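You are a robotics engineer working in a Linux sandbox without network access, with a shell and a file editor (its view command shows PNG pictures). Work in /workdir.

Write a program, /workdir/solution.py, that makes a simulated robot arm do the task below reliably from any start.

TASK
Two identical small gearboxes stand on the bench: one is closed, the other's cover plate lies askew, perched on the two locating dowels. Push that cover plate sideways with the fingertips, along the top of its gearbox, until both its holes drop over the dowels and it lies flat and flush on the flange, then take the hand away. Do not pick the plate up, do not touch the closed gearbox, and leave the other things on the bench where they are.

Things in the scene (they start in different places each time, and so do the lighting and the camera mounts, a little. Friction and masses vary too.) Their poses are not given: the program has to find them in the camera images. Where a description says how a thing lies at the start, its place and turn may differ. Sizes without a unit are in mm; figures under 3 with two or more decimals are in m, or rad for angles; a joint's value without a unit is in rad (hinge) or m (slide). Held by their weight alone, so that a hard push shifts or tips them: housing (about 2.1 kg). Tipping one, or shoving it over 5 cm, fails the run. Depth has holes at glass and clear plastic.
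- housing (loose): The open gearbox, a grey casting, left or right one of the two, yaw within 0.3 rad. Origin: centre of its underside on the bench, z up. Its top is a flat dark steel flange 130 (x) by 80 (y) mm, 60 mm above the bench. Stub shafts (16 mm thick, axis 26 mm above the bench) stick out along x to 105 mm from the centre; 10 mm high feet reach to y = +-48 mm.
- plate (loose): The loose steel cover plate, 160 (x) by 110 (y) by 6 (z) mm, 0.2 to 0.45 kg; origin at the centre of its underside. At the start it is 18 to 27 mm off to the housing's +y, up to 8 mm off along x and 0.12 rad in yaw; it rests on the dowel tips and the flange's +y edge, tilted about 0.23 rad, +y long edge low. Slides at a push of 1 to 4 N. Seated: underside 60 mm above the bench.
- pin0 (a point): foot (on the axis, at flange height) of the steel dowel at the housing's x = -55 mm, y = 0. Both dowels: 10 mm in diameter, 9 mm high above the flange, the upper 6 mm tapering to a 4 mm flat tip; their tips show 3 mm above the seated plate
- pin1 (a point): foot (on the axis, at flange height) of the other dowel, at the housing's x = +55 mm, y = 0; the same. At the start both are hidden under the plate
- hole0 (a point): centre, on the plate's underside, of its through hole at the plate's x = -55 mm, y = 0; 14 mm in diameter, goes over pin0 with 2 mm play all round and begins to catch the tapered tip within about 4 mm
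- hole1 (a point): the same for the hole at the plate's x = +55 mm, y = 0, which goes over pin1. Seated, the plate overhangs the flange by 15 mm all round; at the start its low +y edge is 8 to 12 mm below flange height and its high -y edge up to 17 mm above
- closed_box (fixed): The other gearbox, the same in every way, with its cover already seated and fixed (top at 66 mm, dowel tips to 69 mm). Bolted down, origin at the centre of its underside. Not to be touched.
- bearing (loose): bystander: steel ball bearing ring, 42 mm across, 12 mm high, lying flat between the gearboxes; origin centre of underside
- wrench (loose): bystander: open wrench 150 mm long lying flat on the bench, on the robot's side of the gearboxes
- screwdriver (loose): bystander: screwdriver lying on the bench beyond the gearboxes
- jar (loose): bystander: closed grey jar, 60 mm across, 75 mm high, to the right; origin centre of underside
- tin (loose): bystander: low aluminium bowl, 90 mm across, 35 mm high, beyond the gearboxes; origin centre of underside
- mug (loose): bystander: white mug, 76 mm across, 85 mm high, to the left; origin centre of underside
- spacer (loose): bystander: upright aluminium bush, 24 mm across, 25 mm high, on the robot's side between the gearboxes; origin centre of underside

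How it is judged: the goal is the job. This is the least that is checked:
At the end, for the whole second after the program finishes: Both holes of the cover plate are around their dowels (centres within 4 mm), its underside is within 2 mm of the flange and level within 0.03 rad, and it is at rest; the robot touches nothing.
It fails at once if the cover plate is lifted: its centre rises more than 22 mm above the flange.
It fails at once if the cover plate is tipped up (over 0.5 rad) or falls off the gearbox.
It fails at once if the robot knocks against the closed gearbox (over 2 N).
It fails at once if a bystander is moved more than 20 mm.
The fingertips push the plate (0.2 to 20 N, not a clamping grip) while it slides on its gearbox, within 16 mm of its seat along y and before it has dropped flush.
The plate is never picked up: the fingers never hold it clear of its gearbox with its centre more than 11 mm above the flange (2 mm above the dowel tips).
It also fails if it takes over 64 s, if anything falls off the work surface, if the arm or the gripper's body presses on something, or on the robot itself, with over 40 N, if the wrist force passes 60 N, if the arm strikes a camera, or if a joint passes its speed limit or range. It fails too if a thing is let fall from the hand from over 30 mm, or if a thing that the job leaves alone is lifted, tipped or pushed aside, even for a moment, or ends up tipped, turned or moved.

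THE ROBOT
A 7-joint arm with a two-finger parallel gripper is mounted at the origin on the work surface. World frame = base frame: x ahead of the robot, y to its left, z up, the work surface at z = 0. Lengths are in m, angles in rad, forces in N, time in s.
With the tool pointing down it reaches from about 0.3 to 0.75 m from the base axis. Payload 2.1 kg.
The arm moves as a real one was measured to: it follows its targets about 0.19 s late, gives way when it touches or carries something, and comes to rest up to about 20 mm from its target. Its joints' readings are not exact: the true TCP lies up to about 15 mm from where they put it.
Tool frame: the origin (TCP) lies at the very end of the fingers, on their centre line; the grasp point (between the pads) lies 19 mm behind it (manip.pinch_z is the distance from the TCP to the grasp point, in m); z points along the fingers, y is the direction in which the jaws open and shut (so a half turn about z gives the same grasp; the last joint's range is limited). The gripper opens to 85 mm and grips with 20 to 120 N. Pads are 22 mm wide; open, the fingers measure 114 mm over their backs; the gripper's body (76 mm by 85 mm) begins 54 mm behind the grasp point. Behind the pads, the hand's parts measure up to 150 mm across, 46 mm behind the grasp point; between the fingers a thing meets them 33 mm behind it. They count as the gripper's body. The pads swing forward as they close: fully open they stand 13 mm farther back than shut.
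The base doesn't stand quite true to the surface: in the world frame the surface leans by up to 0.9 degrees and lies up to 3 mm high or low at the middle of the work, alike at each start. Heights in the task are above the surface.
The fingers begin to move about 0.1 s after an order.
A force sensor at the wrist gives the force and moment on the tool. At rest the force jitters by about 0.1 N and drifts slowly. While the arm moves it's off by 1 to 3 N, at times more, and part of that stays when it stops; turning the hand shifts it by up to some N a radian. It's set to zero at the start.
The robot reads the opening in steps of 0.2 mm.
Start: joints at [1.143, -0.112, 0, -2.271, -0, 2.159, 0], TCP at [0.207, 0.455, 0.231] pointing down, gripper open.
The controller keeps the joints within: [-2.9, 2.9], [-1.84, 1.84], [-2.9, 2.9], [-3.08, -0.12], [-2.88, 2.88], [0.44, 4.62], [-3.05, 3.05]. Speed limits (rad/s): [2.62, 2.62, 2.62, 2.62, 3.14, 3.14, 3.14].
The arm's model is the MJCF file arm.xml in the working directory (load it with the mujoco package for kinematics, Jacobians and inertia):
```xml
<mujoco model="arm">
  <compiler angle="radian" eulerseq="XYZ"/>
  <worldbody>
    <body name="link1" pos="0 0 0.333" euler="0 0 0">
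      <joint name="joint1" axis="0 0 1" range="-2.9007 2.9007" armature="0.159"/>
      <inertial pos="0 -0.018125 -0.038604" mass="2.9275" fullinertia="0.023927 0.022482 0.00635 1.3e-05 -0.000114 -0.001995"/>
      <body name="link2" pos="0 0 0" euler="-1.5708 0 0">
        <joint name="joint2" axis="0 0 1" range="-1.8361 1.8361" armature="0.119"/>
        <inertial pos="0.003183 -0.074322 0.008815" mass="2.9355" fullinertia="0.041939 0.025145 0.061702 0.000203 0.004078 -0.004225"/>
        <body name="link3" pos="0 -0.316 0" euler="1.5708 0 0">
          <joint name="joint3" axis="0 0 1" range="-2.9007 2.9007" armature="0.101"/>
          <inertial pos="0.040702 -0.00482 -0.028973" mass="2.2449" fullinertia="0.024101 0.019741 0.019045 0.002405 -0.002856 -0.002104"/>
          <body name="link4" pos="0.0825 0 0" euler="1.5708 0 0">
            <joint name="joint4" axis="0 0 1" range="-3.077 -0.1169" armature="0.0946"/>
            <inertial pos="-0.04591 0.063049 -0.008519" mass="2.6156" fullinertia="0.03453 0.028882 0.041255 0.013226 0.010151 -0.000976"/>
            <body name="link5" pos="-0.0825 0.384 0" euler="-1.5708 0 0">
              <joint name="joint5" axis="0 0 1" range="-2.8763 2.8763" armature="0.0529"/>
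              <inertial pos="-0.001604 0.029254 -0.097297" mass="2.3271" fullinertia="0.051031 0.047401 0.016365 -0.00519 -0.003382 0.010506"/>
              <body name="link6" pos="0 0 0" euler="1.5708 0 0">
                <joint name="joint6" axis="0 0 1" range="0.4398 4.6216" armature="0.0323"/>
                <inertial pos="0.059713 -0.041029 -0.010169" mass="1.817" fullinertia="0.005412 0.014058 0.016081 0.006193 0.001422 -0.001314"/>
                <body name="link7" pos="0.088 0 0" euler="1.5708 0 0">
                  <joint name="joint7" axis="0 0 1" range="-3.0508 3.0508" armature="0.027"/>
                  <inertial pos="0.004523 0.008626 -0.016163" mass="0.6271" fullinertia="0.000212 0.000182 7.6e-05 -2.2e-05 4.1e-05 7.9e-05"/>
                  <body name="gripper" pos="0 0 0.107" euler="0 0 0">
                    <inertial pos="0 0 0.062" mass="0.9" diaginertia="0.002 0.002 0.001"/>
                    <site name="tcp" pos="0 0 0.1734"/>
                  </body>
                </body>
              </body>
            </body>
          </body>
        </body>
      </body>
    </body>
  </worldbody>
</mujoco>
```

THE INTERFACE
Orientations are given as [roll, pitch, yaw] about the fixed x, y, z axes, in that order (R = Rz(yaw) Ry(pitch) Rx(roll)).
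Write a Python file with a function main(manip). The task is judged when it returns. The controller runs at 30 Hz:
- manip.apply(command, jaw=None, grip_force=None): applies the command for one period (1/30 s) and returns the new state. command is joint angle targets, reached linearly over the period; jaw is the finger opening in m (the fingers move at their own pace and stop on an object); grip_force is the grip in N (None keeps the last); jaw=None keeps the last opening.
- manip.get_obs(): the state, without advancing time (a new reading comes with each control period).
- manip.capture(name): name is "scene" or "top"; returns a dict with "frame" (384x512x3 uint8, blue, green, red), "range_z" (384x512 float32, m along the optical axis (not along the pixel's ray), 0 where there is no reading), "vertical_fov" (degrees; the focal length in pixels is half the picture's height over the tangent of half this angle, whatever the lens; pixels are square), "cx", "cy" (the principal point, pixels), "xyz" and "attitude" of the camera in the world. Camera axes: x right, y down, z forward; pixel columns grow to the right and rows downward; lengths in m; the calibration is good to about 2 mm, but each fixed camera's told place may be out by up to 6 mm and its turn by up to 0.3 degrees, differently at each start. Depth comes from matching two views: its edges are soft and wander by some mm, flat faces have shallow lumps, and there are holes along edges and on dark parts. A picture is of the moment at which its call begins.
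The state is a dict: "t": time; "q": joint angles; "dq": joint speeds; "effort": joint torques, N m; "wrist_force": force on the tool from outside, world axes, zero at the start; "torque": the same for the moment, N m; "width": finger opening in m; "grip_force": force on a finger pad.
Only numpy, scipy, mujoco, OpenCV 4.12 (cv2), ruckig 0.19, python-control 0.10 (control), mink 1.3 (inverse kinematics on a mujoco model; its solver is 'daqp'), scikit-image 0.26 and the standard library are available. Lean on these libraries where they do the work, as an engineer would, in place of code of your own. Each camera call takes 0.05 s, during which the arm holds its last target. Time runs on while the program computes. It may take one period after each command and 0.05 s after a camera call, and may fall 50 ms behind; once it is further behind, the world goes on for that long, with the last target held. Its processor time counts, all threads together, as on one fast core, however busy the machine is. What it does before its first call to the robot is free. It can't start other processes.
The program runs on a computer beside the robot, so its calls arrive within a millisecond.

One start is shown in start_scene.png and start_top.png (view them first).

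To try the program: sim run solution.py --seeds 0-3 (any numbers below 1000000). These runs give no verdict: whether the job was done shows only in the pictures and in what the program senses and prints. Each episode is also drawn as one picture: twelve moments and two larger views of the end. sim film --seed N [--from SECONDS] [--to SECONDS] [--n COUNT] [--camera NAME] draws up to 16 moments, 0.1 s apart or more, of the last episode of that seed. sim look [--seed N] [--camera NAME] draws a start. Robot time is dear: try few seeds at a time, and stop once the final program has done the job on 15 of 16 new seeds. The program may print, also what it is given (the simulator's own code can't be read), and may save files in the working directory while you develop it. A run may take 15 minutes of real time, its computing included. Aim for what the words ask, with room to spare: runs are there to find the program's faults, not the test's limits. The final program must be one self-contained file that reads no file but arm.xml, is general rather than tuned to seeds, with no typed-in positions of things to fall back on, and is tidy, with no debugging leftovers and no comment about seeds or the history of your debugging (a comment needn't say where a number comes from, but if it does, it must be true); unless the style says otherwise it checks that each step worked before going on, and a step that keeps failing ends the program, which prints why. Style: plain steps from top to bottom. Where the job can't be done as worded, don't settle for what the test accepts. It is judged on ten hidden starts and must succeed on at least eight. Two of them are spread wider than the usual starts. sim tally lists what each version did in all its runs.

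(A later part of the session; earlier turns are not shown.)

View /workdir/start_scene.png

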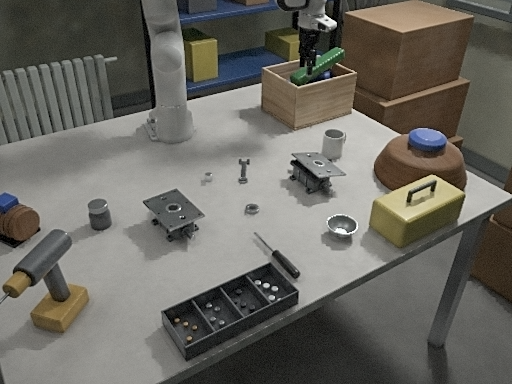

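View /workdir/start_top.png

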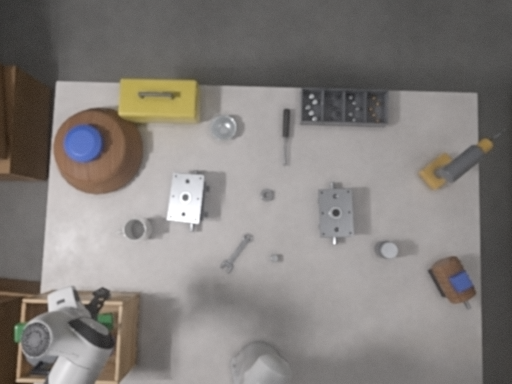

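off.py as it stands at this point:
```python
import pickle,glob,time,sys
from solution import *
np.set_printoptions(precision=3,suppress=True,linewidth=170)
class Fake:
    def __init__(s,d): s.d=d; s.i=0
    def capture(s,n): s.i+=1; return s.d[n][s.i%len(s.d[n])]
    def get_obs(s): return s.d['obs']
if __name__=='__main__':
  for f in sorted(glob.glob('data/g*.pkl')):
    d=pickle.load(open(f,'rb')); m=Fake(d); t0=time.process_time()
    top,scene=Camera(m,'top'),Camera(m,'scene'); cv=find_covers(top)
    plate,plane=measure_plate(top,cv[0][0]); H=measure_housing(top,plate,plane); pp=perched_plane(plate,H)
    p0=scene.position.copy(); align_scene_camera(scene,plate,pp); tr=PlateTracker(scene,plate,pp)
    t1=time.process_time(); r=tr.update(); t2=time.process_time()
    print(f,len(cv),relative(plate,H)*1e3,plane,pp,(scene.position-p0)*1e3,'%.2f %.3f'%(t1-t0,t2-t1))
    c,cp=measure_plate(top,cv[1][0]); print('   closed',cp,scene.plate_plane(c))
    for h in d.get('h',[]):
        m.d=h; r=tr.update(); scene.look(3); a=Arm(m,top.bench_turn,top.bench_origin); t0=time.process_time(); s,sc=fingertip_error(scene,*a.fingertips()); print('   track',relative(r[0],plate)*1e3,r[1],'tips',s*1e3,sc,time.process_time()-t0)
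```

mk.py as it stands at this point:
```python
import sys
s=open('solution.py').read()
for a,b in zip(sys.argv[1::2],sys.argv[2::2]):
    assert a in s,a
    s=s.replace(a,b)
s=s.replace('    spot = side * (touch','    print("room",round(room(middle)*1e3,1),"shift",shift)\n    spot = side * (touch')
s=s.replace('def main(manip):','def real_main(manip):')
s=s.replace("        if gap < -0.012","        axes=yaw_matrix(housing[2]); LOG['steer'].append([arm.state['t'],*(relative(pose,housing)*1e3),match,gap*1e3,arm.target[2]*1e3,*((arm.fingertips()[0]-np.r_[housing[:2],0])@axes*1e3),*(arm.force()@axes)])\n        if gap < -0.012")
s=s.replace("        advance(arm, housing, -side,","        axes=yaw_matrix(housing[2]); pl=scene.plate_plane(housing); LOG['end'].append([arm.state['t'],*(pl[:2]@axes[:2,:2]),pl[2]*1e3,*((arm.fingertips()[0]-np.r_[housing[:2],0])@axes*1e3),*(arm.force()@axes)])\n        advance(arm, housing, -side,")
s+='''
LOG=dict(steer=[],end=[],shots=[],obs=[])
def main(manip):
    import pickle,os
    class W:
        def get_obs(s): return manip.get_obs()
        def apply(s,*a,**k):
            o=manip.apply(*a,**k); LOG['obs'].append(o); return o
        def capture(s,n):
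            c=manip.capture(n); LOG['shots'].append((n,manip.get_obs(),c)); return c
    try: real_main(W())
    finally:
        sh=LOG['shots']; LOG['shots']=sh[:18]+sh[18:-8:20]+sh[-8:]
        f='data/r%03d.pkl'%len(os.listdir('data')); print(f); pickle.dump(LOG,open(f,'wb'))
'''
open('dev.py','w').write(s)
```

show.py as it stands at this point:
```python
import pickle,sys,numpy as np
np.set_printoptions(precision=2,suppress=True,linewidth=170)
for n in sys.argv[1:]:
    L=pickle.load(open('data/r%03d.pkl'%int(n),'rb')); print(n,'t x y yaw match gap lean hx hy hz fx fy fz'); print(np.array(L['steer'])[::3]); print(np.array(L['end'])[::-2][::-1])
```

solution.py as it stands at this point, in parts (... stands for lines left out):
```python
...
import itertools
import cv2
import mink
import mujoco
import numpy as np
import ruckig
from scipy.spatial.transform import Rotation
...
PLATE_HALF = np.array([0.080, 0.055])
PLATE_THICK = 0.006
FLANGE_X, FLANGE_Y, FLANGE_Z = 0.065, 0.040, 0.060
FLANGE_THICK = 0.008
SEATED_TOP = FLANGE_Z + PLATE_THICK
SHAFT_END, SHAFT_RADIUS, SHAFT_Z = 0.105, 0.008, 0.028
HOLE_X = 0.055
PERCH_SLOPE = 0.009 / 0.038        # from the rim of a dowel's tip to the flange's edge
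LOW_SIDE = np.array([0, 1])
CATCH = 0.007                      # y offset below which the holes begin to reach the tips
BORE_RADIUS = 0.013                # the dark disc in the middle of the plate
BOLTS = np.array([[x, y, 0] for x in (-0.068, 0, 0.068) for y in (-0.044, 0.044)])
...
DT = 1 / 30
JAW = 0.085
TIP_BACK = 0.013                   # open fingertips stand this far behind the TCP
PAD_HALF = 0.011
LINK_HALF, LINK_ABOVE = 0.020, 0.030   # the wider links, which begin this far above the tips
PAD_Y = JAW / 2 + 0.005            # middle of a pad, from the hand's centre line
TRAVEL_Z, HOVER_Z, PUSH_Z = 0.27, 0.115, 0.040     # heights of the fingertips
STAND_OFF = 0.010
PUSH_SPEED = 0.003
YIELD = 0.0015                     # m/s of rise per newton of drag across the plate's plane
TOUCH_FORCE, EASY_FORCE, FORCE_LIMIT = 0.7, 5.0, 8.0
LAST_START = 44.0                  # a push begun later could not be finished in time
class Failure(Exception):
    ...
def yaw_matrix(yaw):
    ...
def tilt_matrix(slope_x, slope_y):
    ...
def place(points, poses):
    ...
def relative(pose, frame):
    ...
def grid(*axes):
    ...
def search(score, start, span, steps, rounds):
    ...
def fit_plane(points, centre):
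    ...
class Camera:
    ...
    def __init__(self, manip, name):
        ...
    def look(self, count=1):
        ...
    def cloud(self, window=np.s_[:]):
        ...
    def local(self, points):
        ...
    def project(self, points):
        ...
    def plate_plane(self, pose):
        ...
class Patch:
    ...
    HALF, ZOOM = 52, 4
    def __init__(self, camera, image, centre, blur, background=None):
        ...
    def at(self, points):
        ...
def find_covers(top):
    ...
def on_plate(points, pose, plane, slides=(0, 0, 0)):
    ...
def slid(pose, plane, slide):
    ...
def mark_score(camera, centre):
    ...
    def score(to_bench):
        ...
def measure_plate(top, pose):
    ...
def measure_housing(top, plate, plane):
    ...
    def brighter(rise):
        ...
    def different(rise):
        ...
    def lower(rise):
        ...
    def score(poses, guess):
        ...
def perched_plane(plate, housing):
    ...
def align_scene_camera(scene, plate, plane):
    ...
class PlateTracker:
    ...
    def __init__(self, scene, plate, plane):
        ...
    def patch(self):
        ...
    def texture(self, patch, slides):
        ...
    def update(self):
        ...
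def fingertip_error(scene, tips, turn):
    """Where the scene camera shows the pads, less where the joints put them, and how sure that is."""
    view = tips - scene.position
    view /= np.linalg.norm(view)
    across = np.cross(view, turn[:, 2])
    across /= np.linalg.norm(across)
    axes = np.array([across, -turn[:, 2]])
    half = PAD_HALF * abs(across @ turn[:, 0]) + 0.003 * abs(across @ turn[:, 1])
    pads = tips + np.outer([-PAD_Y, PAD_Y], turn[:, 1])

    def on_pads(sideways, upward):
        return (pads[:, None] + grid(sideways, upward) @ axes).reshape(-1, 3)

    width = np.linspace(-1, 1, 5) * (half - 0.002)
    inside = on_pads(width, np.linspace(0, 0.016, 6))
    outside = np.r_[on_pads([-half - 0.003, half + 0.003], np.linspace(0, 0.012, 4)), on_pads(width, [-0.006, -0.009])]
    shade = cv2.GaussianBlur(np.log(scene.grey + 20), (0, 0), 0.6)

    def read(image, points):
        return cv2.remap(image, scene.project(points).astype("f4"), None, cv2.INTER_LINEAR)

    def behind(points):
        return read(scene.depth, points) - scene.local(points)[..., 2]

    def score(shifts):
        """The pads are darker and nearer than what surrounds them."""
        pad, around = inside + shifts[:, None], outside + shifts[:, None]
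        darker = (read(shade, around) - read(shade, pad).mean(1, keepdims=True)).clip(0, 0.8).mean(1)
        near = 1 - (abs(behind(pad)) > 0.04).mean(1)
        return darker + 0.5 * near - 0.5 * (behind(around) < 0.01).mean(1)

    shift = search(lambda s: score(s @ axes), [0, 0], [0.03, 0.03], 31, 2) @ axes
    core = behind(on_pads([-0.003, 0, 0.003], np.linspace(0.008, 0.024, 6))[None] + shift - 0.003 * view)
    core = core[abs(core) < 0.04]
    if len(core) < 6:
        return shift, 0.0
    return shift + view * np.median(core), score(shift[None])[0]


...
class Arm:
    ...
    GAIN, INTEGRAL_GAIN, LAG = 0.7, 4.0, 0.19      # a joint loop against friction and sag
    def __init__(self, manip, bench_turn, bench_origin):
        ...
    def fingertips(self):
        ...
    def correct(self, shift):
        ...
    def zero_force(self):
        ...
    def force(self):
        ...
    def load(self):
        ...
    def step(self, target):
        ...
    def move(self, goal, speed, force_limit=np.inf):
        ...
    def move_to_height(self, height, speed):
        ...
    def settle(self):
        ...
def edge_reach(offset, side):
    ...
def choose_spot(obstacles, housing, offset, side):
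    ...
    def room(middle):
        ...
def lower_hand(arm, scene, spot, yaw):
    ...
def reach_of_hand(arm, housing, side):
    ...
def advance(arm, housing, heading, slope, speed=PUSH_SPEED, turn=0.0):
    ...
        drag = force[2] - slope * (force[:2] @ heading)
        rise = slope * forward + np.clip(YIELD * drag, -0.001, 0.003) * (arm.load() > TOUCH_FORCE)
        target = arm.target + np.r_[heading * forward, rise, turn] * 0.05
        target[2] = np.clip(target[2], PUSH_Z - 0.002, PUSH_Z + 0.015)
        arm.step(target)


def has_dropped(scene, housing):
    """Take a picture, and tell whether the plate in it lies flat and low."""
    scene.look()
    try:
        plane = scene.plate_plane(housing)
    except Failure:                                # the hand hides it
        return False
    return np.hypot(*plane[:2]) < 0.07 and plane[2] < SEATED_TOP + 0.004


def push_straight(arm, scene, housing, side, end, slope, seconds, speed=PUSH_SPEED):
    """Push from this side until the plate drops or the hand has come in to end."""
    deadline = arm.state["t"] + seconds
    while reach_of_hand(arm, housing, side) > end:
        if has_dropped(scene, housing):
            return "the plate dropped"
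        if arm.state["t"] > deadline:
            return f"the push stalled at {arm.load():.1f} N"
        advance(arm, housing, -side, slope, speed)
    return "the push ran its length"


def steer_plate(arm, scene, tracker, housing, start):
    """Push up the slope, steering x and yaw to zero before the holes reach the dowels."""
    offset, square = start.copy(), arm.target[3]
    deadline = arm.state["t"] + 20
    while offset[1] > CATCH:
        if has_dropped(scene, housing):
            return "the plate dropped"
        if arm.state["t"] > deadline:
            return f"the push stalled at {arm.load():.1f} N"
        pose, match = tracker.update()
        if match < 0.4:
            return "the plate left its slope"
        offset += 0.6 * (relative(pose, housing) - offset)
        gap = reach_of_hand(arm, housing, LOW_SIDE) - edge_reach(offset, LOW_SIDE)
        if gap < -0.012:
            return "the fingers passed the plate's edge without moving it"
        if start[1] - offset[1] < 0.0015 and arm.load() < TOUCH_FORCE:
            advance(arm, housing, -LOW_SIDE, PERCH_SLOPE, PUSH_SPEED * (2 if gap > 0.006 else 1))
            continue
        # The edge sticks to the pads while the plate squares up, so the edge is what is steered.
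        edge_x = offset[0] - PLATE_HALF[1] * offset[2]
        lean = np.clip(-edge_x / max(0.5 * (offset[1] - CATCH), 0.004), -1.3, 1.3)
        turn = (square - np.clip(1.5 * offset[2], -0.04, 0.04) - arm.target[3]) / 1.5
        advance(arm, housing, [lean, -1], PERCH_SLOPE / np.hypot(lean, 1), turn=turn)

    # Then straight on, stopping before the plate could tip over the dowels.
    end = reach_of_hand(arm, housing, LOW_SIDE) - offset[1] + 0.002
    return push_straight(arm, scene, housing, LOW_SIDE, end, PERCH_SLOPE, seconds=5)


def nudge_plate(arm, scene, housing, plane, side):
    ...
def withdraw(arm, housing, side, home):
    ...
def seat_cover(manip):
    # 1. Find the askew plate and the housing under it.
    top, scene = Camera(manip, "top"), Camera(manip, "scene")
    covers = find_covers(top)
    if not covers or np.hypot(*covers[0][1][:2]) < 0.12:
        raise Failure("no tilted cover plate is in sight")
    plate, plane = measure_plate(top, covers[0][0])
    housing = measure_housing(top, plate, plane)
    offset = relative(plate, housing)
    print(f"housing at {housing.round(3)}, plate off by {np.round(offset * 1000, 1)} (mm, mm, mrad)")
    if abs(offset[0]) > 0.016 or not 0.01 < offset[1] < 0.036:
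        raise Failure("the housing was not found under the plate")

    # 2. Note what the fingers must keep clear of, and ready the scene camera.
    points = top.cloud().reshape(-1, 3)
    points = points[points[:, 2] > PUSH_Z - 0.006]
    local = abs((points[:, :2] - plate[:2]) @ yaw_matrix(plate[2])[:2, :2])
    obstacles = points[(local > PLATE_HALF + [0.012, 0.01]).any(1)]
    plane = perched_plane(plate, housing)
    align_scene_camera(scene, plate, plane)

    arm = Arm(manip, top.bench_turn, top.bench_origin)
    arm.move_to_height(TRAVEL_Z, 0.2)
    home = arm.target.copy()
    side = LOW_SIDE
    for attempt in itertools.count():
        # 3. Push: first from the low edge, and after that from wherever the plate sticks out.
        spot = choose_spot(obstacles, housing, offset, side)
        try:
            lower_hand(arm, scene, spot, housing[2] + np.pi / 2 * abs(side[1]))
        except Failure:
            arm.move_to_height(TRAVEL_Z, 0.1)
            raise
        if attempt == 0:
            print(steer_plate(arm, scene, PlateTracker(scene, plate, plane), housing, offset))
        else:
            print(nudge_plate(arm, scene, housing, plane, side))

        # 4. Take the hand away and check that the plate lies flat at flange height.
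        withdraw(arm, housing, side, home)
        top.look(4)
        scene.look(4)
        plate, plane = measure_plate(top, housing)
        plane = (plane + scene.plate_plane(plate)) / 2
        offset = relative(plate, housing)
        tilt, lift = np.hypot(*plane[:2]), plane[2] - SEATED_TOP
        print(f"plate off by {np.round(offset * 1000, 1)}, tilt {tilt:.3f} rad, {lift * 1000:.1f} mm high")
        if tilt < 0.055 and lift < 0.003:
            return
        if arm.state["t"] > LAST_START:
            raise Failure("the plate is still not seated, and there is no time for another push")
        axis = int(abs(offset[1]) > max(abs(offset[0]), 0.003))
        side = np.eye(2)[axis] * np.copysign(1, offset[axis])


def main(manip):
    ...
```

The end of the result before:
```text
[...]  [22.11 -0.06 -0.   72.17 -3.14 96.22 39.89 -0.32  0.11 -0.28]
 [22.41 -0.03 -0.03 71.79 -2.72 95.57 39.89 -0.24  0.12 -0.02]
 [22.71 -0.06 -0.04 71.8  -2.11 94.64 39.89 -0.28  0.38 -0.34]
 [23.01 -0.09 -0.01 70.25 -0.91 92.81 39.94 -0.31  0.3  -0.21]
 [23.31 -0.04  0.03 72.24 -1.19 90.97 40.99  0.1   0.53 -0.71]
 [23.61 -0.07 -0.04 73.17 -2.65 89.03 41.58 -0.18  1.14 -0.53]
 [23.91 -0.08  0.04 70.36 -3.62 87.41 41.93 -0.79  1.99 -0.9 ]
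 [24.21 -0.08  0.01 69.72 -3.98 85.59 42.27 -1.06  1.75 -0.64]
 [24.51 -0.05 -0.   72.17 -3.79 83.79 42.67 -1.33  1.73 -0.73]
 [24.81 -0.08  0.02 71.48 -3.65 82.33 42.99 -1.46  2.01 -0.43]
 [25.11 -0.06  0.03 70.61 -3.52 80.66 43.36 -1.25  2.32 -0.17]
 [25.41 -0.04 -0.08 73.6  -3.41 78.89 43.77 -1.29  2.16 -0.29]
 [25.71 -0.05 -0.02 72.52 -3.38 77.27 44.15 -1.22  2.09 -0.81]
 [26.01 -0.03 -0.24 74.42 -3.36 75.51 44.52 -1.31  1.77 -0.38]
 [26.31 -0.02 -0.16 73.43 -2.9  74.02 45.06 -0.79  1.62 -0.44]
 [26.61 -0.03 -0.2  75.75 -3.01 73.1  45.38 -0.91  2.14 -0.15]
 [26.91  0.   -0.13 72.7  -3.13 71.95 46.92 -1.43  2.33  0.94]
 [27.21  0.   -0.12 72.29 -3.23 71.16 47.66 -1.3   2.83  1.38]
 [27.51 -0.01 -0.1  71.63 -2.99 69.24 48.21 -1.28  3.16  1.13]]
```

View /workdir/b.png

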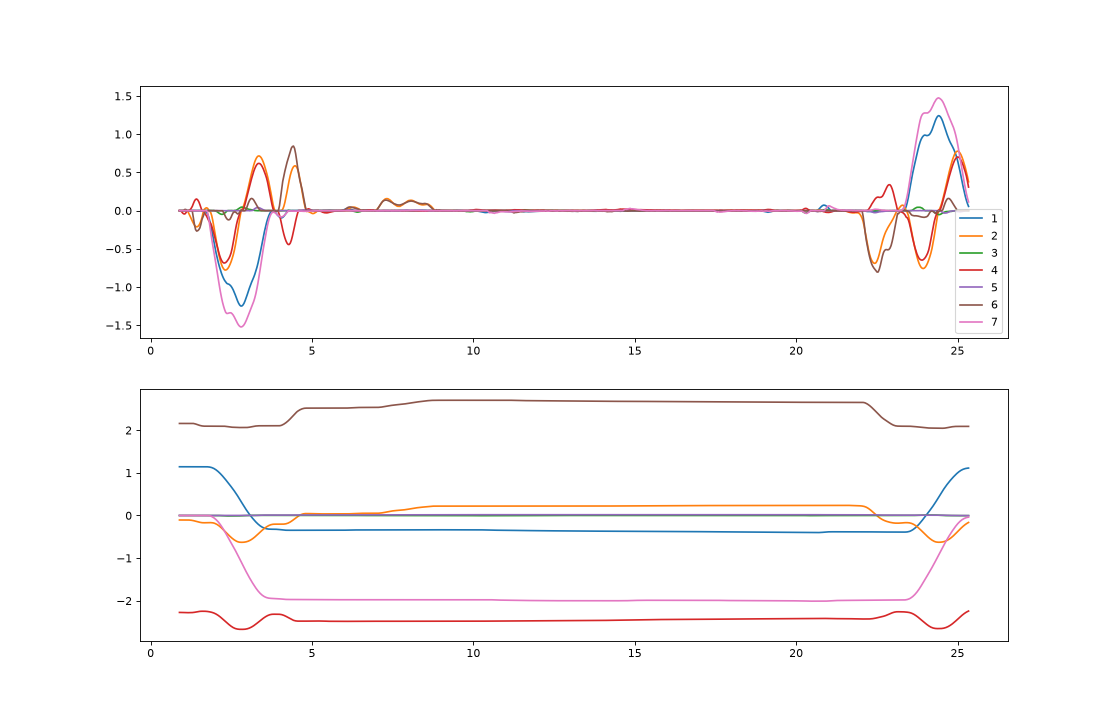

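```bash
cd /workdir; python3 - <<'E'
s=open('solution.py').read()
def rep(a,b):
    global s
    assert a in s,a
    s=s.replace(a,b)
rep('''def has_dropped(scene, housing):
    """Take a picture, and tell whether the plate in it lies flat and low."""
    scene.look()
    try:
        plane = scene.plate_plane(housing)
''','''def has_dropped(scene, housing, offset):
    """Take a picture, and tell whether the plate, about this far off its seat, lies flat and low."""
    scene.look()
    if np.hypot(*offset[:2]) > 2 * CATCH:
        return False
    try:
        plane = scene.plate_plane(np.r_[place([[*offset[:2], 0]], housing)[0, 0, :2], housing[2]])
''')
rep('''    while reach_of_hand(arm, housing, side) > end:
        if has_dropped(scene, housing):''','''    while (to_go := reach_of_hand(arm, housing, side) - end) > 0:
        if has_dropped(scene, housing, side * to_go):''')
rep("        if has_dropped(scene, housing):","        if has_dropped(scene, housing, offset):")
rep('''        plate, plane = measure_plate(top, housing)
''','''        near = [pose for pose, _ in find_covers(top) if np.hypot(*relative(pose, housing)[:2]) < 0.05]
        if not near:
            raise Failure("the plate is no longer seen on its gearbox")
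        plate, plane = measure_plate(top, near[0])
''')
rep("shift - 0.003 * view","shift - 0.005 * view")
open('solution.py','w').write(s)
E
cat > off5.py <<'E'
from off import *
for n in('024','023','022','020','018','017'):
    L=pickle.load(open(f'data/r{n}.pkl','rb')); sh=L['shots']; m=Fake({'top':[c for n,o,c in sh[:7]],'scene':[c for n,o,c in sh[7:14]]}); top=Camera(m,'top'); sc=Camera(m,'scene')
    plate,plane=measure_plate(top,find_covers(top)[0][0]); H=measure_housing(top,plate,plane); align_scene_camera(sc,plate,perched_plane(plate,H))
    print(n,sc.plate_plane(plate),sc.plate_plane(H))
    m.d={'top':[c for n,o,c in sh[-8:-4]]}; top.look(4); print('  ',[(relative(measure_plate(top,p)[0],H)*1e3).round(1) for p,_ in find_covers(top)])
E
python3 off5.py; python3 mk.py; sim run dev.py --seeds 6; python3 show.py 25
```

```text
024 [-0.057 -0.255  0.071] [-0.045  0.008  0.072]
   [array([ -10.9, -319.7,  232. ]), array([ 0.,  0., 25.])]
023 [ 0.004 -0.212  0.069] [-0.022  0.133  0.07 ]
   [array([-0.3,  1.2, -0.8]), array([ 192.9,  293.6, -210.2])]
022 [ 0.004 -0.212  0.069] [-0.022  0.133  0.07 ]
   [array([ 1.3, -0.1, 14.9]), array([ 192.9,  293.6, -209.1])]
020 [-0.007 -0.208  0.072] [0.012 0.119 0.072]
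   [array([  93.8, -376.6,   69.9]), array([0.1, 4.7, 7.8])]
018 [ 0.028 -0.2    0.07 ] [-0.036  0.151  0.07 ]
   [array([ 2.6, -0.5, 24. ]), array([ 157.7,  306.9, -509.5])]
017 [-0.025 -0.211  0.07 ] [0.013 0.1   0.071]
   [array([  53. ,  223.8, -633.5]), array([-2.2,  0.3, 20.9])]
seed 6: ran (25.52 s, 0.31 s of it while the program computed)
  peaks (forces smoothed over 0.04 s; joint_speed as a share of its limit): {'wrist_N': 2.76, 'joint_speed': 0.47}
  printed:
    housing at [ 0.498  0.18  -0.069], plate off by [  -6.9   20.4 -117.7] (mm, mm, mrad)
    room 20.0 shift 0.0
    fingertips seen [-6.7 -4.2 -0.2] mm off (match 0.94)
    the push ran its length
    plate off by [ 1.1  0.3 -0.2], tilt 0.018 rad, -0.4 mm high
    The cover plate is seated.
    data/r025.pkl
seed 6 drawn, picture: /workdir/pics/film_30_6.png
1 run
25 t x y yaw match gap lean hx hy hz fx fy fz
[[   9.83   -6.87   20.43 -117.68    1.     10.57   40.     -2.54  103.06   40.73   -0.07    0.01    0.01]
 [  10.48   -6.87   20.43 -117.68    1.      9.72   40.64   -1.98  102.21   40.73   -0.28    0.18    0.03]
 [  10.93   -6.85   20.19 -117.68    0.99    7.97   41.28   -1.97  100.32   40.02   -0.17   -0.01    0.17]
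 [  11.38   -6.83   19.95 -117.68    0.96    4.67   41.92   -1.5    96.74   38.66   -0.08    0.21   -0.09]
 [  11.83   -6.85   20.19 -117.68    0.95    1.42   42.24   -2.74   93.65   41.81    0.26    0.18    0.06]
 [  12.28   -6.85   20.19 -117.68    0.93    0.7    42.61   -2.91   93.     41.98   -0.22    0.97   -0.3 ]
 [  12.73   -7.05   19.44 -107.68    0.91    0.82   42.9    -3.71   92.1    42.29   -0.71    1.65   -0.64]
 [  13.18   -6.44   18.02 -100.18    0.9     0.74   43.13   -4.04   90.24   42.72   -1.07    1.96   -0.59]
 [  13.63   -5.33   16.39  -85.18    0.91    1.39   43.44   -3.42   88.64   43.15   -1.34    1.96   -0.36]
 [  14.08   -4.22   15.    -72.68    0.9     1.95   43.81   -2.93   87.12   43.56   -1.48    1.84   -0.63]
 [  14.53   -3.39   13.84  -52.68    0.89    2.74   44.15   -2.65   85.78   43.91   -1.4     1.99   -0.48]
 [  14.98   -2.04   12.47  -45.18    0.87    2.92   44.52   -2.36   84.2    44.34   -1.37    1.68   -0.45]
 [  15.43   -1.74   11.76  -37.68    0.87    3.     44.85   -2.43   82.98   44.7    -0.99    2.13   -0.45]
 [  15.88   -1.38   10.32  -27.68    0.85    3.28   45.18   -2.67   81.57   45.09   -0.94    2.08   -0.63]
 [  16.33   -1.08    9.61  -17.68    0.84    3.41   45.47   -2.86   80.26   45.42   -1.12    1.87   -0.55]
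 [  16.78    0.27    8.23   -2.68    0.85    3.45   45.78   -2.83   78.37   45.74   -0.87    1.35   -0.39]
 [  17.23    0.84    7.3    -2.68    0.84    3.75   46.06   -2.74   77.44   45.94   -1.2     1.68   -0.47]]
[[17.53  0.   -0.21 75.16 -2.68 76.31 46.2  -0.82  1.97 -0.49]
 [17.83 -0.03 -0.2  75.75 -2.81 75.52 46.51 -1.11  1.74  0.18]
 [18.13 -0.04 -0.17 73.38 -2.98 74.75 47.24 -1.21  1.71  0.36]
 [18.43 -0.04 -0.19 75.07 -2.99 74.39 47.44 -1.4   2.06  0.57]
 [18.73  0.02 -0.15 72.95 -3.03 73.62 48.17 -1.41  2.25  0.74]
 [19.03 -0.04 -0.14 71.6  -3.05 72.74 48.77 -1.75  2.45  0.67]
 [19.33 -0.02 -0.1  71.26 -3.02 71.73 49.22 -1.1   2.12  0.38]]
```

```bash
cd /workdir; sim run solution.py --seeds 200-203; sim run solution.py --seeds 204-207
```

```text
seed 200: ran (27.26 s, 0.17 s of it while the program computed)
  peaks (forces smoothed over 0.04 s; joint_speed as a share of its limit): {'wrist_N': 2.51, 'joint_speed': 0.42}
  printed:
    housing at [ 0.639  0.132 -0.192], plate off by [  -1.7   23.6 -107.1] (mm, mm, mrad)
    fingertips seen [-12.2  -2.6  -8.9] mm off (match 1.25)
    the plate dropped
    plate off by [ 0.3  2.1 -4.5], tilt 0.012 rad, -0.1 mm high
    The cover plate is seated.
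seed 201: ran (25.97 s, 0.17 s of it while the program computed)
  peaks (forces smoothed over 0.04 s; joint_speed as a share of its limit): {'wrist_N': 2.55, 'joint_speed': 0.55}
  printed:
    housing at [0.577 0.021 0.043], plate off by [  6.5  26.1 -72.4] (mm, mm, mrad)
    fingertips seen [-0.8  4.5 -4.4] mm off (match 1.22)
    the plate dropped
    plate off by [-0.5  3.9 12.3], tilt 0.011 rad, -0.1 mm high
    The cover plate is seated.
seed 202: ran (23.47 s, 0.16 s of it while the program computed)
  peaks (forces smoothed over 0.04 s; joint_speed as a share of its limit): {'wrist_N': 2.61, 'joint_speed': 0.51}
  printed:
    housing at [0.561 0.155 0.116], plate off by [ 6.1 23.4  6.2] (mm, mm, mrad)
    fingertips seen [-4.3 -0.7 -1.6] mm off (match 1.18)
    the plate dropped
    plate off by [-0.1  2.3  0.3], tilt 0.009 rad, 0.4 mm high
    The cover plate is seated.
seed 203: ran (26.98 s, 0.15 s of it while the program computed)
  peaks (forces smoothed over 0.04 s; joint_speed as a share of its limit): {'wrist_N': 2.8, 'joint_speed': 0.44}
  printed:
    housing at [ 0.605  0.018 -0.196], plate off by [ 4.4 23.3 97.1] (mm, mm, mrad)
    fingertips seen [-7.2 10.6 -3.7] mm off (match 1.24)
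    the plate dropped
    plate off by [-0.   1.7 17.4], tilt 0.012 rad, 0.4 mm high
    The cover plate is seated.
seed 200 drawn, picture: /workdir/pics/film_34_200.png
seed 201 drawn, picture: /workdir/pics/film_34_201.png
seed 202 drawn, picture: /workdir/pics/film_34_202.png
seed 203 drawn, picture: /workdir/pics/film_34_203.png
4 run
seed 204: ran (25.52 s, 0.17 s of it while the program computed)
  peaks (forces smoothed over 0.04 s; joint_speed as a share of its limit): {'wrist_N': 3.23, 'joint_speed': 0.36}
  printed:
    housing at [ 0.52   0.252 -0.161], plate off by [  4.   23.7 -93.4] (mm, mm, mrad)
    fingertips seen [-1.2 -5.7 -6.4] mm off (match 1.28)
    the plate dropped
    plate off by [0.  1.2 2. ], tilt 0.015 rad, -0.0 mm high
    The cover plate is seated.
seed 205: ran (24.36 s, 0.11 s of it while the program computed)
  peaks (forces smoothed over 0.04 s; joint_speed as a share of its limit): {'wrist_N': 2.68, 'joint_speed': 0.5}
  printed:
    housing at [ 0.543 -0.003 -0.192], plate off by [ 7.2 28.5 -7.2] (mm, mm, mrad)
    fingertips seen [-3.1  8.2 -5.4] mm off (match 1.30)
    the plate dropped
    plate off by [-0.1  2.4  8.9], tilt 0.011 rad, -0.3 mm high
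    The cover plate is seated.
seed 206: ran (26.09 s, 0.09 s of it while the program computed)
  peaks (forces smoothed over 0.04 s; joint_speed as a share of its limit): {'wrist_N': 3.17, 'joint_speed': 0.39}
  printed:
    housing at [ 0.525  0.222 -0.093], plate off by [ 6.6 25.7 87.6] (mm, mm, mrad)
    fingertips seen [ -6.4   1.6 -11.7] mm off (match 1.10)
    the plate dropped
    plate off by [ 1.   0.1 -0.7], tilt 0.012 rad, 0.2 mm high
    The cover plate is seated.
seed 207: ran (25.1 s, 0.1 s of it while the program computed)
  peaks (forces smoothed over 0.04 s; joint_speed as a share of its limit): {'wrist_N': 2.56, 'joint_speed': 0.6}
  printed:
    housing at [0.505 0.081 0.054], plate off by [ 8.2 24.1 20.5] (mm, mm, mrad)
    fingertips seen [-11.7  -0.3  -2.2] mm off (match 1.27)
    the plate dropped
    plate off by [0.6 1.2 3.6], tilt 0.009 rad, 0.1 mm high
    The cover plate is seated.
seed 204 drawn, picture: /workdir/pics/film_38_204.png
seed 205 drawn, picture: /workdir/pics/film_38_205.png
seed 206 drawn, picture: /workdir/pics/film_38_206.png
seed 207 drawn, picture: /workdir/pics/film_38_207.png
4 run
```

```bash
cd /workdir; sim run solution.py --seeds 208-211; sim run solution.py --seeds 212-215
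python3 - <<'E'
import cv2,glob,numpy as np
A=[];B=[]
for s in range(200,216):
    im=cv2.imread(glob.glob(f'pics/film_*_{s}.png')[0]); e=cv2.resize(im[810:1010,690:1050],None,fx=1.35,fy=1.35,interpolation=cv2.INTER_CUBIC); cv2.putText(e,str(s),(4,18),0,.6,(0,0,255),2); A.append(e)
    a=im[:225,:300].astype('f4'); b=im[450:675,900:1200].astype('f4')
    d=np.dstack([a.mean(2),a.mean(2),b.mean(2)])[65:165,30:230]; B.append(cv2.resize(d,(486,243),interpolation=cv2.INTER_CUBIC).clip(0,255).astype('u1'))
for n,X in(('a',A),('b',B)): cv2.imwrite(n+'.png',np.vstack([np.hstack(X[i:i+4]) for i in range(0,16,4)]))
E
```

View /workdir/a.png

View /workdir/b.png

```text
seed 208: ran (27.62 s, 0.13 s of it while the program computed)
  peaks (forces smoothed over 0.04 s; joint_speed as a share of its limit): {'wrist_N': 2.52, 'joint_speed': 0.5}
  printed:
    housing at [0.601 0.053 0.036], plate off by [  -5.5   26.9 -121.4] (mm, mm, mrad)
    fingertips seen [-6.  -0.6 -9.7] mm off (match 1.15)
    the plate dropped
    plate off by [-0.7  2.3  4. ], tilt 0.014 rad, -0.2 mm high
    The cover plate is seated.
seed 209: ran (28.67 s, 0.14 s of it while the program computed)
  peaks (forces smoothed over 0.04 s; joint_speed as a share of its limit): {'wrist_N': 3.03, 'joint_speed': 0.45}
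  printed:
    housing at [ 0.557 -0.243 -0.309], plate off by [ -4.5  26.8 -97.1] (mm, mm, mrad)
    fingertips seen [-3.7 -6.4 -7.4] mm off (match 0.97)
    the plate dropped
    plate off by [-1.8  0.6  2.9], tilt 0.015 rad, 0.3 mm high
    The cover plate is seated.
seed 210: ran (26.32 s, 0.17 s of it while the program computed)
  peaks (forces smoothed over 0.04 s; joint_speed as a share of its limit): {'wrist_N': 2.78, 'joint_speed': 0.48}
  printed:
    housing at [ 0.465 -0.298  0.069], plate off by [  2.8  23.  103.4] (mm, mm, mrad)
    fingertips seen [-2.6 -6.7 -4.1] mm off (match 1.26)
    the plate dropped
    plate off by [0.6 1.  5.4], tilt 0.028 rad, 0.5 mm high
    The cover plate is seated.
seed 211: ran (23.57 s, 0.15 s of it while the program computed)
  peaks (forces smoothed over 0.04 s; joint_speed as a share of its limit): {'wrist_N': 3.24, 'joint_speed': 0.48}
  printed:
    housing at [0.536 0.209 0.076], plate off by [ 1.6 24.8 13.7] (mm, mm, mrad)
    fingertips seen [-12.4   1.  -14.6] mm off (match 1.03)
    the plate dropped
    plate off by [ 0.1  0.2 16.7], tilt 0.006 rad, -0.2 mm high
    The cover plate is seated.
seed 208 drawn, picture: /workdir/pics/film_42_208.png
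seed 209 drawn, picture: /workdir/pics/film_42_209.png
seed 210 drawn, picture: /workdir/pics/film_42_210.png
seed 211 drawn, picture: /workdir/pics/film_42_211.png
4 run
seed 212: ran (26.59 s, 0.12 s of it while the program computed)
  peaks (forces smoothed over 0.04 s; joint_speed as a share of its limit): {'wrist_N': 2.38, 'joint_speed': 0.5}
  printed:
    housing at [ 0.613 -0.262  0.18 ], plate off by [ 4.7 26.9 13.3] (mm, mm, mrad)
    fingertips seen [-3.1  1.7 -4.8] mm off (match 1.14)
    the plate dropped
    plate off by [ 0.7  1.4 -7.9], tilt 0.008 rad, -0.5 mm high
    The cover plate is seated.
seed 213: ran (28.24 s, 0.14 s of it while the program computed)
  peaks (forces smoothed over 0.04 s; joint_speed as a share of its limit): {'wrist_N': 4.46, 'joint_speed': 0.51}
  printed:
    housing at [ 0.608 -0.118 -0.057], plate off by [ -5.7  28.  -49. ] (mm, mm, mrad)
    fingertips seen [-7.2  7.  -2.4] mm off (match 1.21)
    the push ran its length
    plate off by [0.8 0.9 6. ], tilt 0.014 rad, 0.5 mm high
    The cover plate is seated.
seed 214: ran (25.54 s, 0.17 s of it while the program computed)
  peaks (forces smoothed over 0.04 s; joint_speed as a share of its limit): {'wrist_N': 4.4, 'joint_speed': 0.53}
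  printed:
    housing at [0.612 0.134 0.244], plate off by [ 2.9 26.1 97.1] (mm, mm, mrad)
    fingertips seen [-12.3   1.7 -18. ] mm off (match 1.17)
    the push ran its length
    plate off by [ 1.2 -0.5  3.1], tilt 0.021 rad, 0.5 mm high
    The cover plate is seated.
seed 215: ran (23.89 s, 0.14 s of it while the program computed)
  peaks (forces smoothed over 0.04 s; joint_speed as a share of its limit): {'wrist_N': 2.34, 'joint_speed': 0.54}
  printed:
    housing at [0.586 0.143 0.209], plate off by [ -4.3  24.7 -65.7] (mm, mm, mrad)
    fingertips seen [ -6.8   2.7 -10.6] mm off (match 1.20)
    the plate dropped
    plate off by [-0.9  3.9  0.9], tilt 0.001 rad, -0.1 mm high
    The cover plate is seated.
seed 212 drawn, picture: /workdir/pics/film_46_212.png
seed 213 drawn, picture: /workdir/pics/film_46_213.png
seed 214 drawn, picture: /workdir/pics/film_46_214.png
seed 215 drawn, picture: /workdir/pics/film_46_215.png
4 run
```

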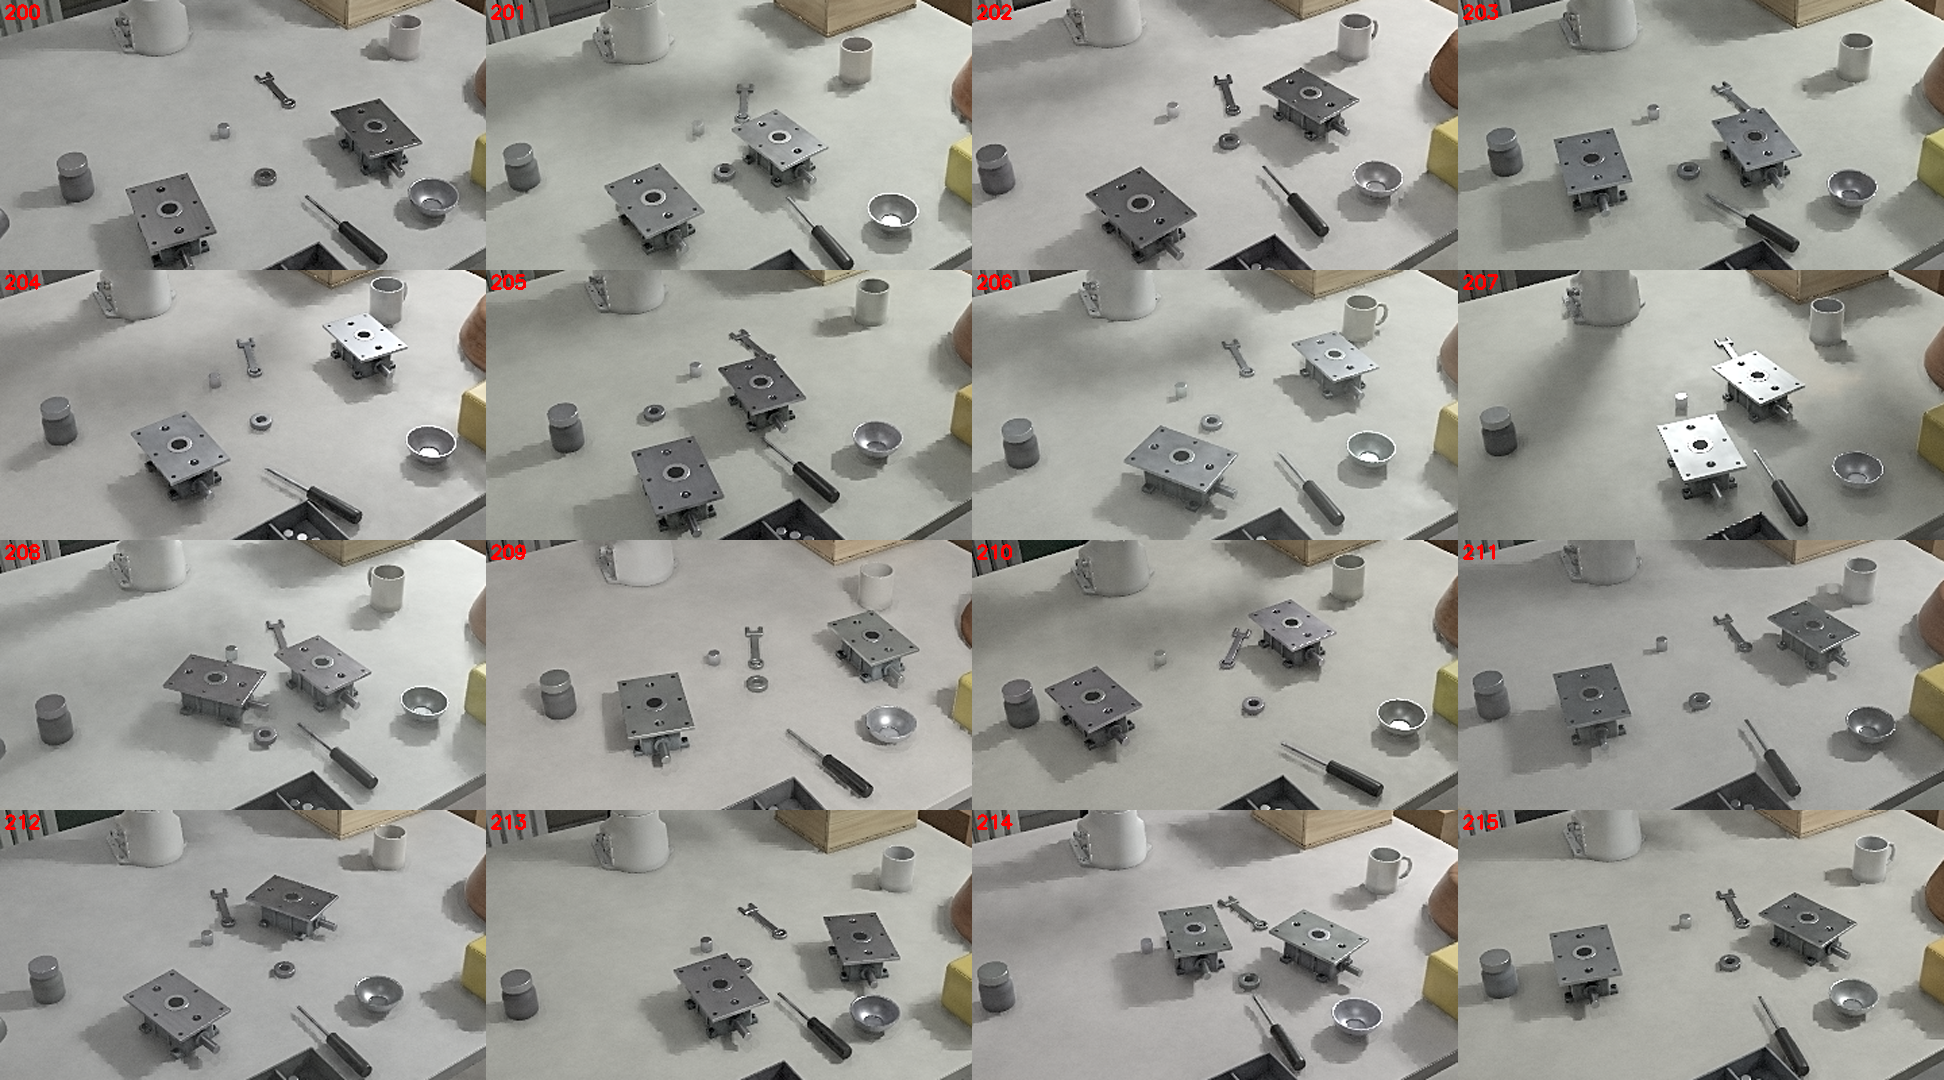

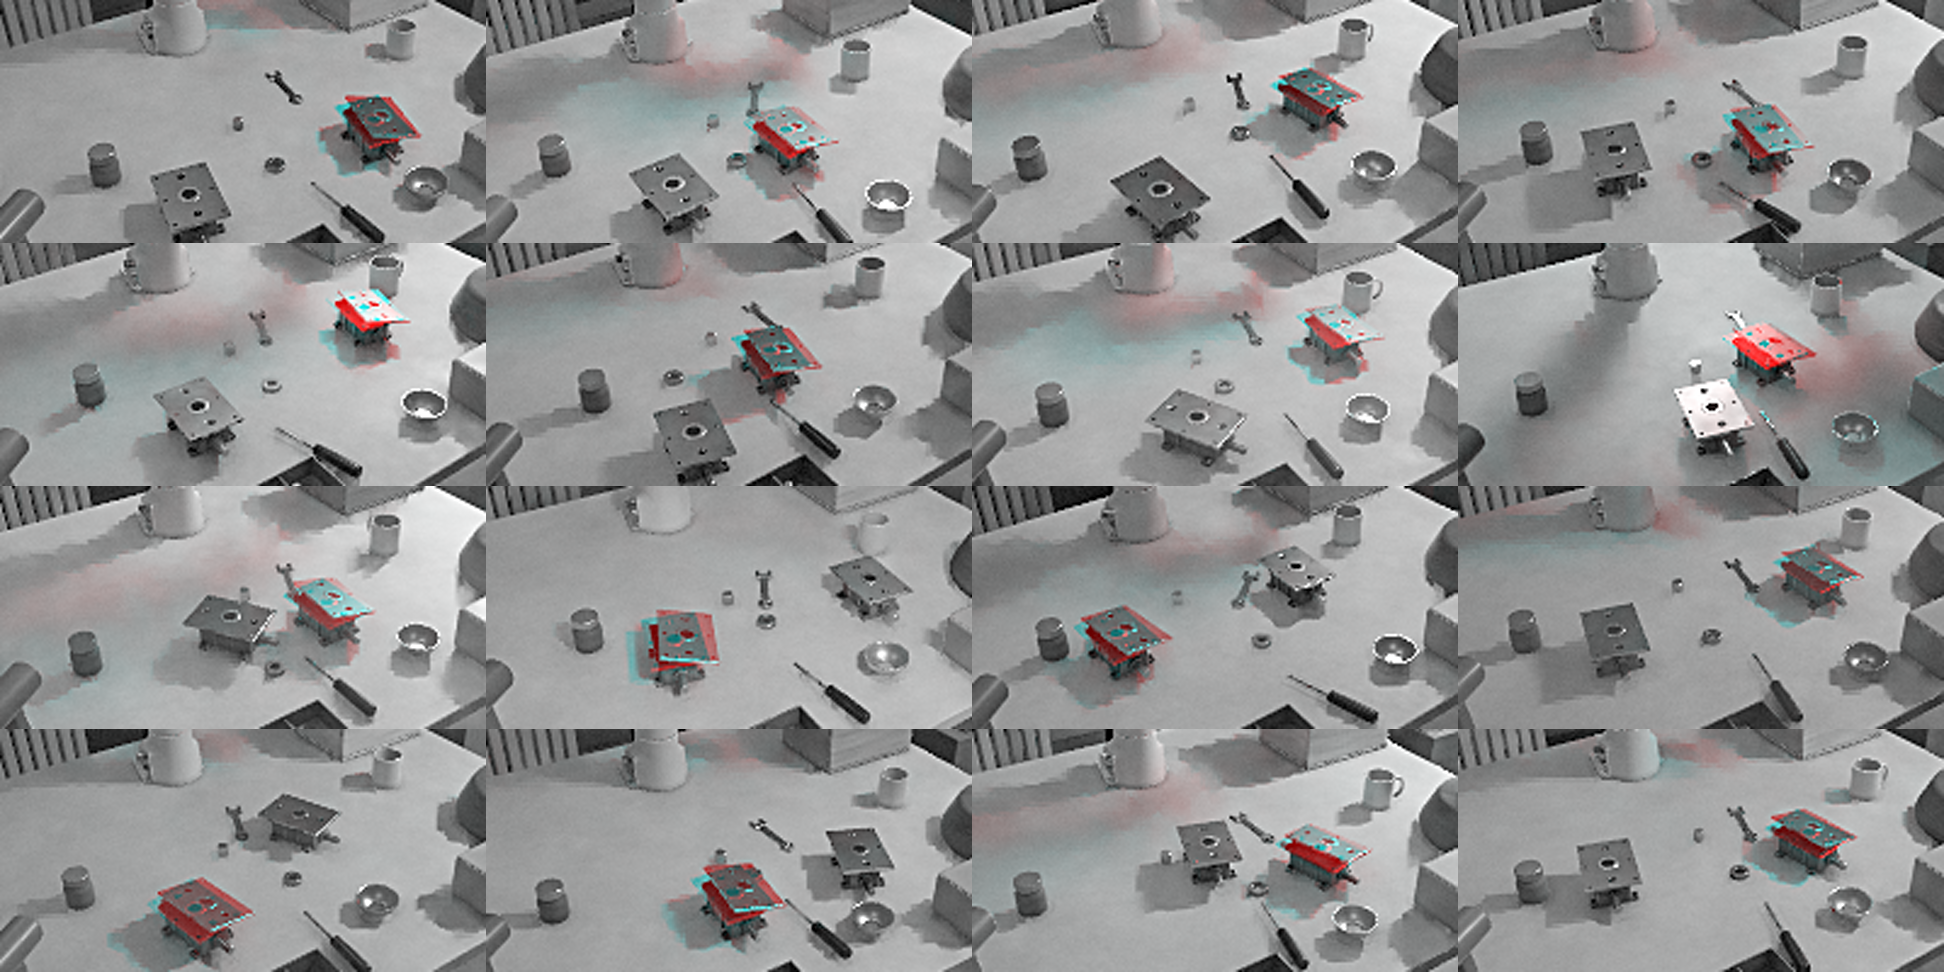

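```bash
cd /workdir; mkdir -p scratch; for f in *.py; do [ $f != solution.py ] && mv $f scratch/; done; mv data a.png b.png scratch/; rm -rf __pycache__; ls; grep -n -i -E "seed|debug|pickle|open\(" solution.py; sim tally | tail -30
```

```text
arm.xml
pics
scratch
solution.py
start_scene.png
start_top.png
versions 1-2: 7 runs
version 3, dev.py: 2 runs, on seeds 5-6; peak wrist force 4 N, highest fall 1 mm, largest shift of a thing to be left alone 0 mm
version 4, dev.py: 4 runs, on seeds 0-3; peak wrist force 8 N, highest fall 1 mm, largest shift of a thing to be left alone 0 mm
version 5, dev.py: 2 runs, on seeds 1-2; peak wrist force 4 N, highest fall 1 mm, largest shift of a thing to be left alone 0 mm
version 6, dev.py: 2 runs, on seeds 3,5; peak wrist force 8 N, highest fall 0 mm, largest shift of a thing to be left alone 0 mm
version 7, dev.py: 2 runs, on seeds 1,5; peak wrist force 5 N, highest fall 1 mm, largest shift of a thing to be left alone 0 mm
version 8, solution.py: 4 runs, on seeds 100-103; peak wrist force 9 N, highest fall 1 mm, largest shift of a thing to be left alone 0 mm
version 9, dev.py: 2 runs, on seeds 101-102; peak wrist force 5 N, highest fall 1 mm, largest shift of a thing to be left alone 0 mm
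version 10, dev.py: 1 runs, on seeds 101; peak wrist force 5 N, highest fall 1 mm, largest shift of a thing to be left alone 0 mm
version 11, dev.py: 1 runs, on seeds 101; peak wrist force 7 N, highest fall 0 mm, largest shift of a thing to be left alone 0 mm
version 12, dev.py: 2 runs, on seeds 6,101; peak wrist force 4 N, highest fall 1 mm, largest shift of a thing to be left alone 0 mm
version 13, dev.py: 1 runs, on seeds 6; peak wrist force 3 N, highest fall 0 mm, largest shift of a thing to be left alone 0 mm
version 14, solution.py as it stands: 16 runs, on seeds 200-215; peak wrist force 4 N, highest fall 1 mm, largest shift of a thing to be left alone 0 mm
```

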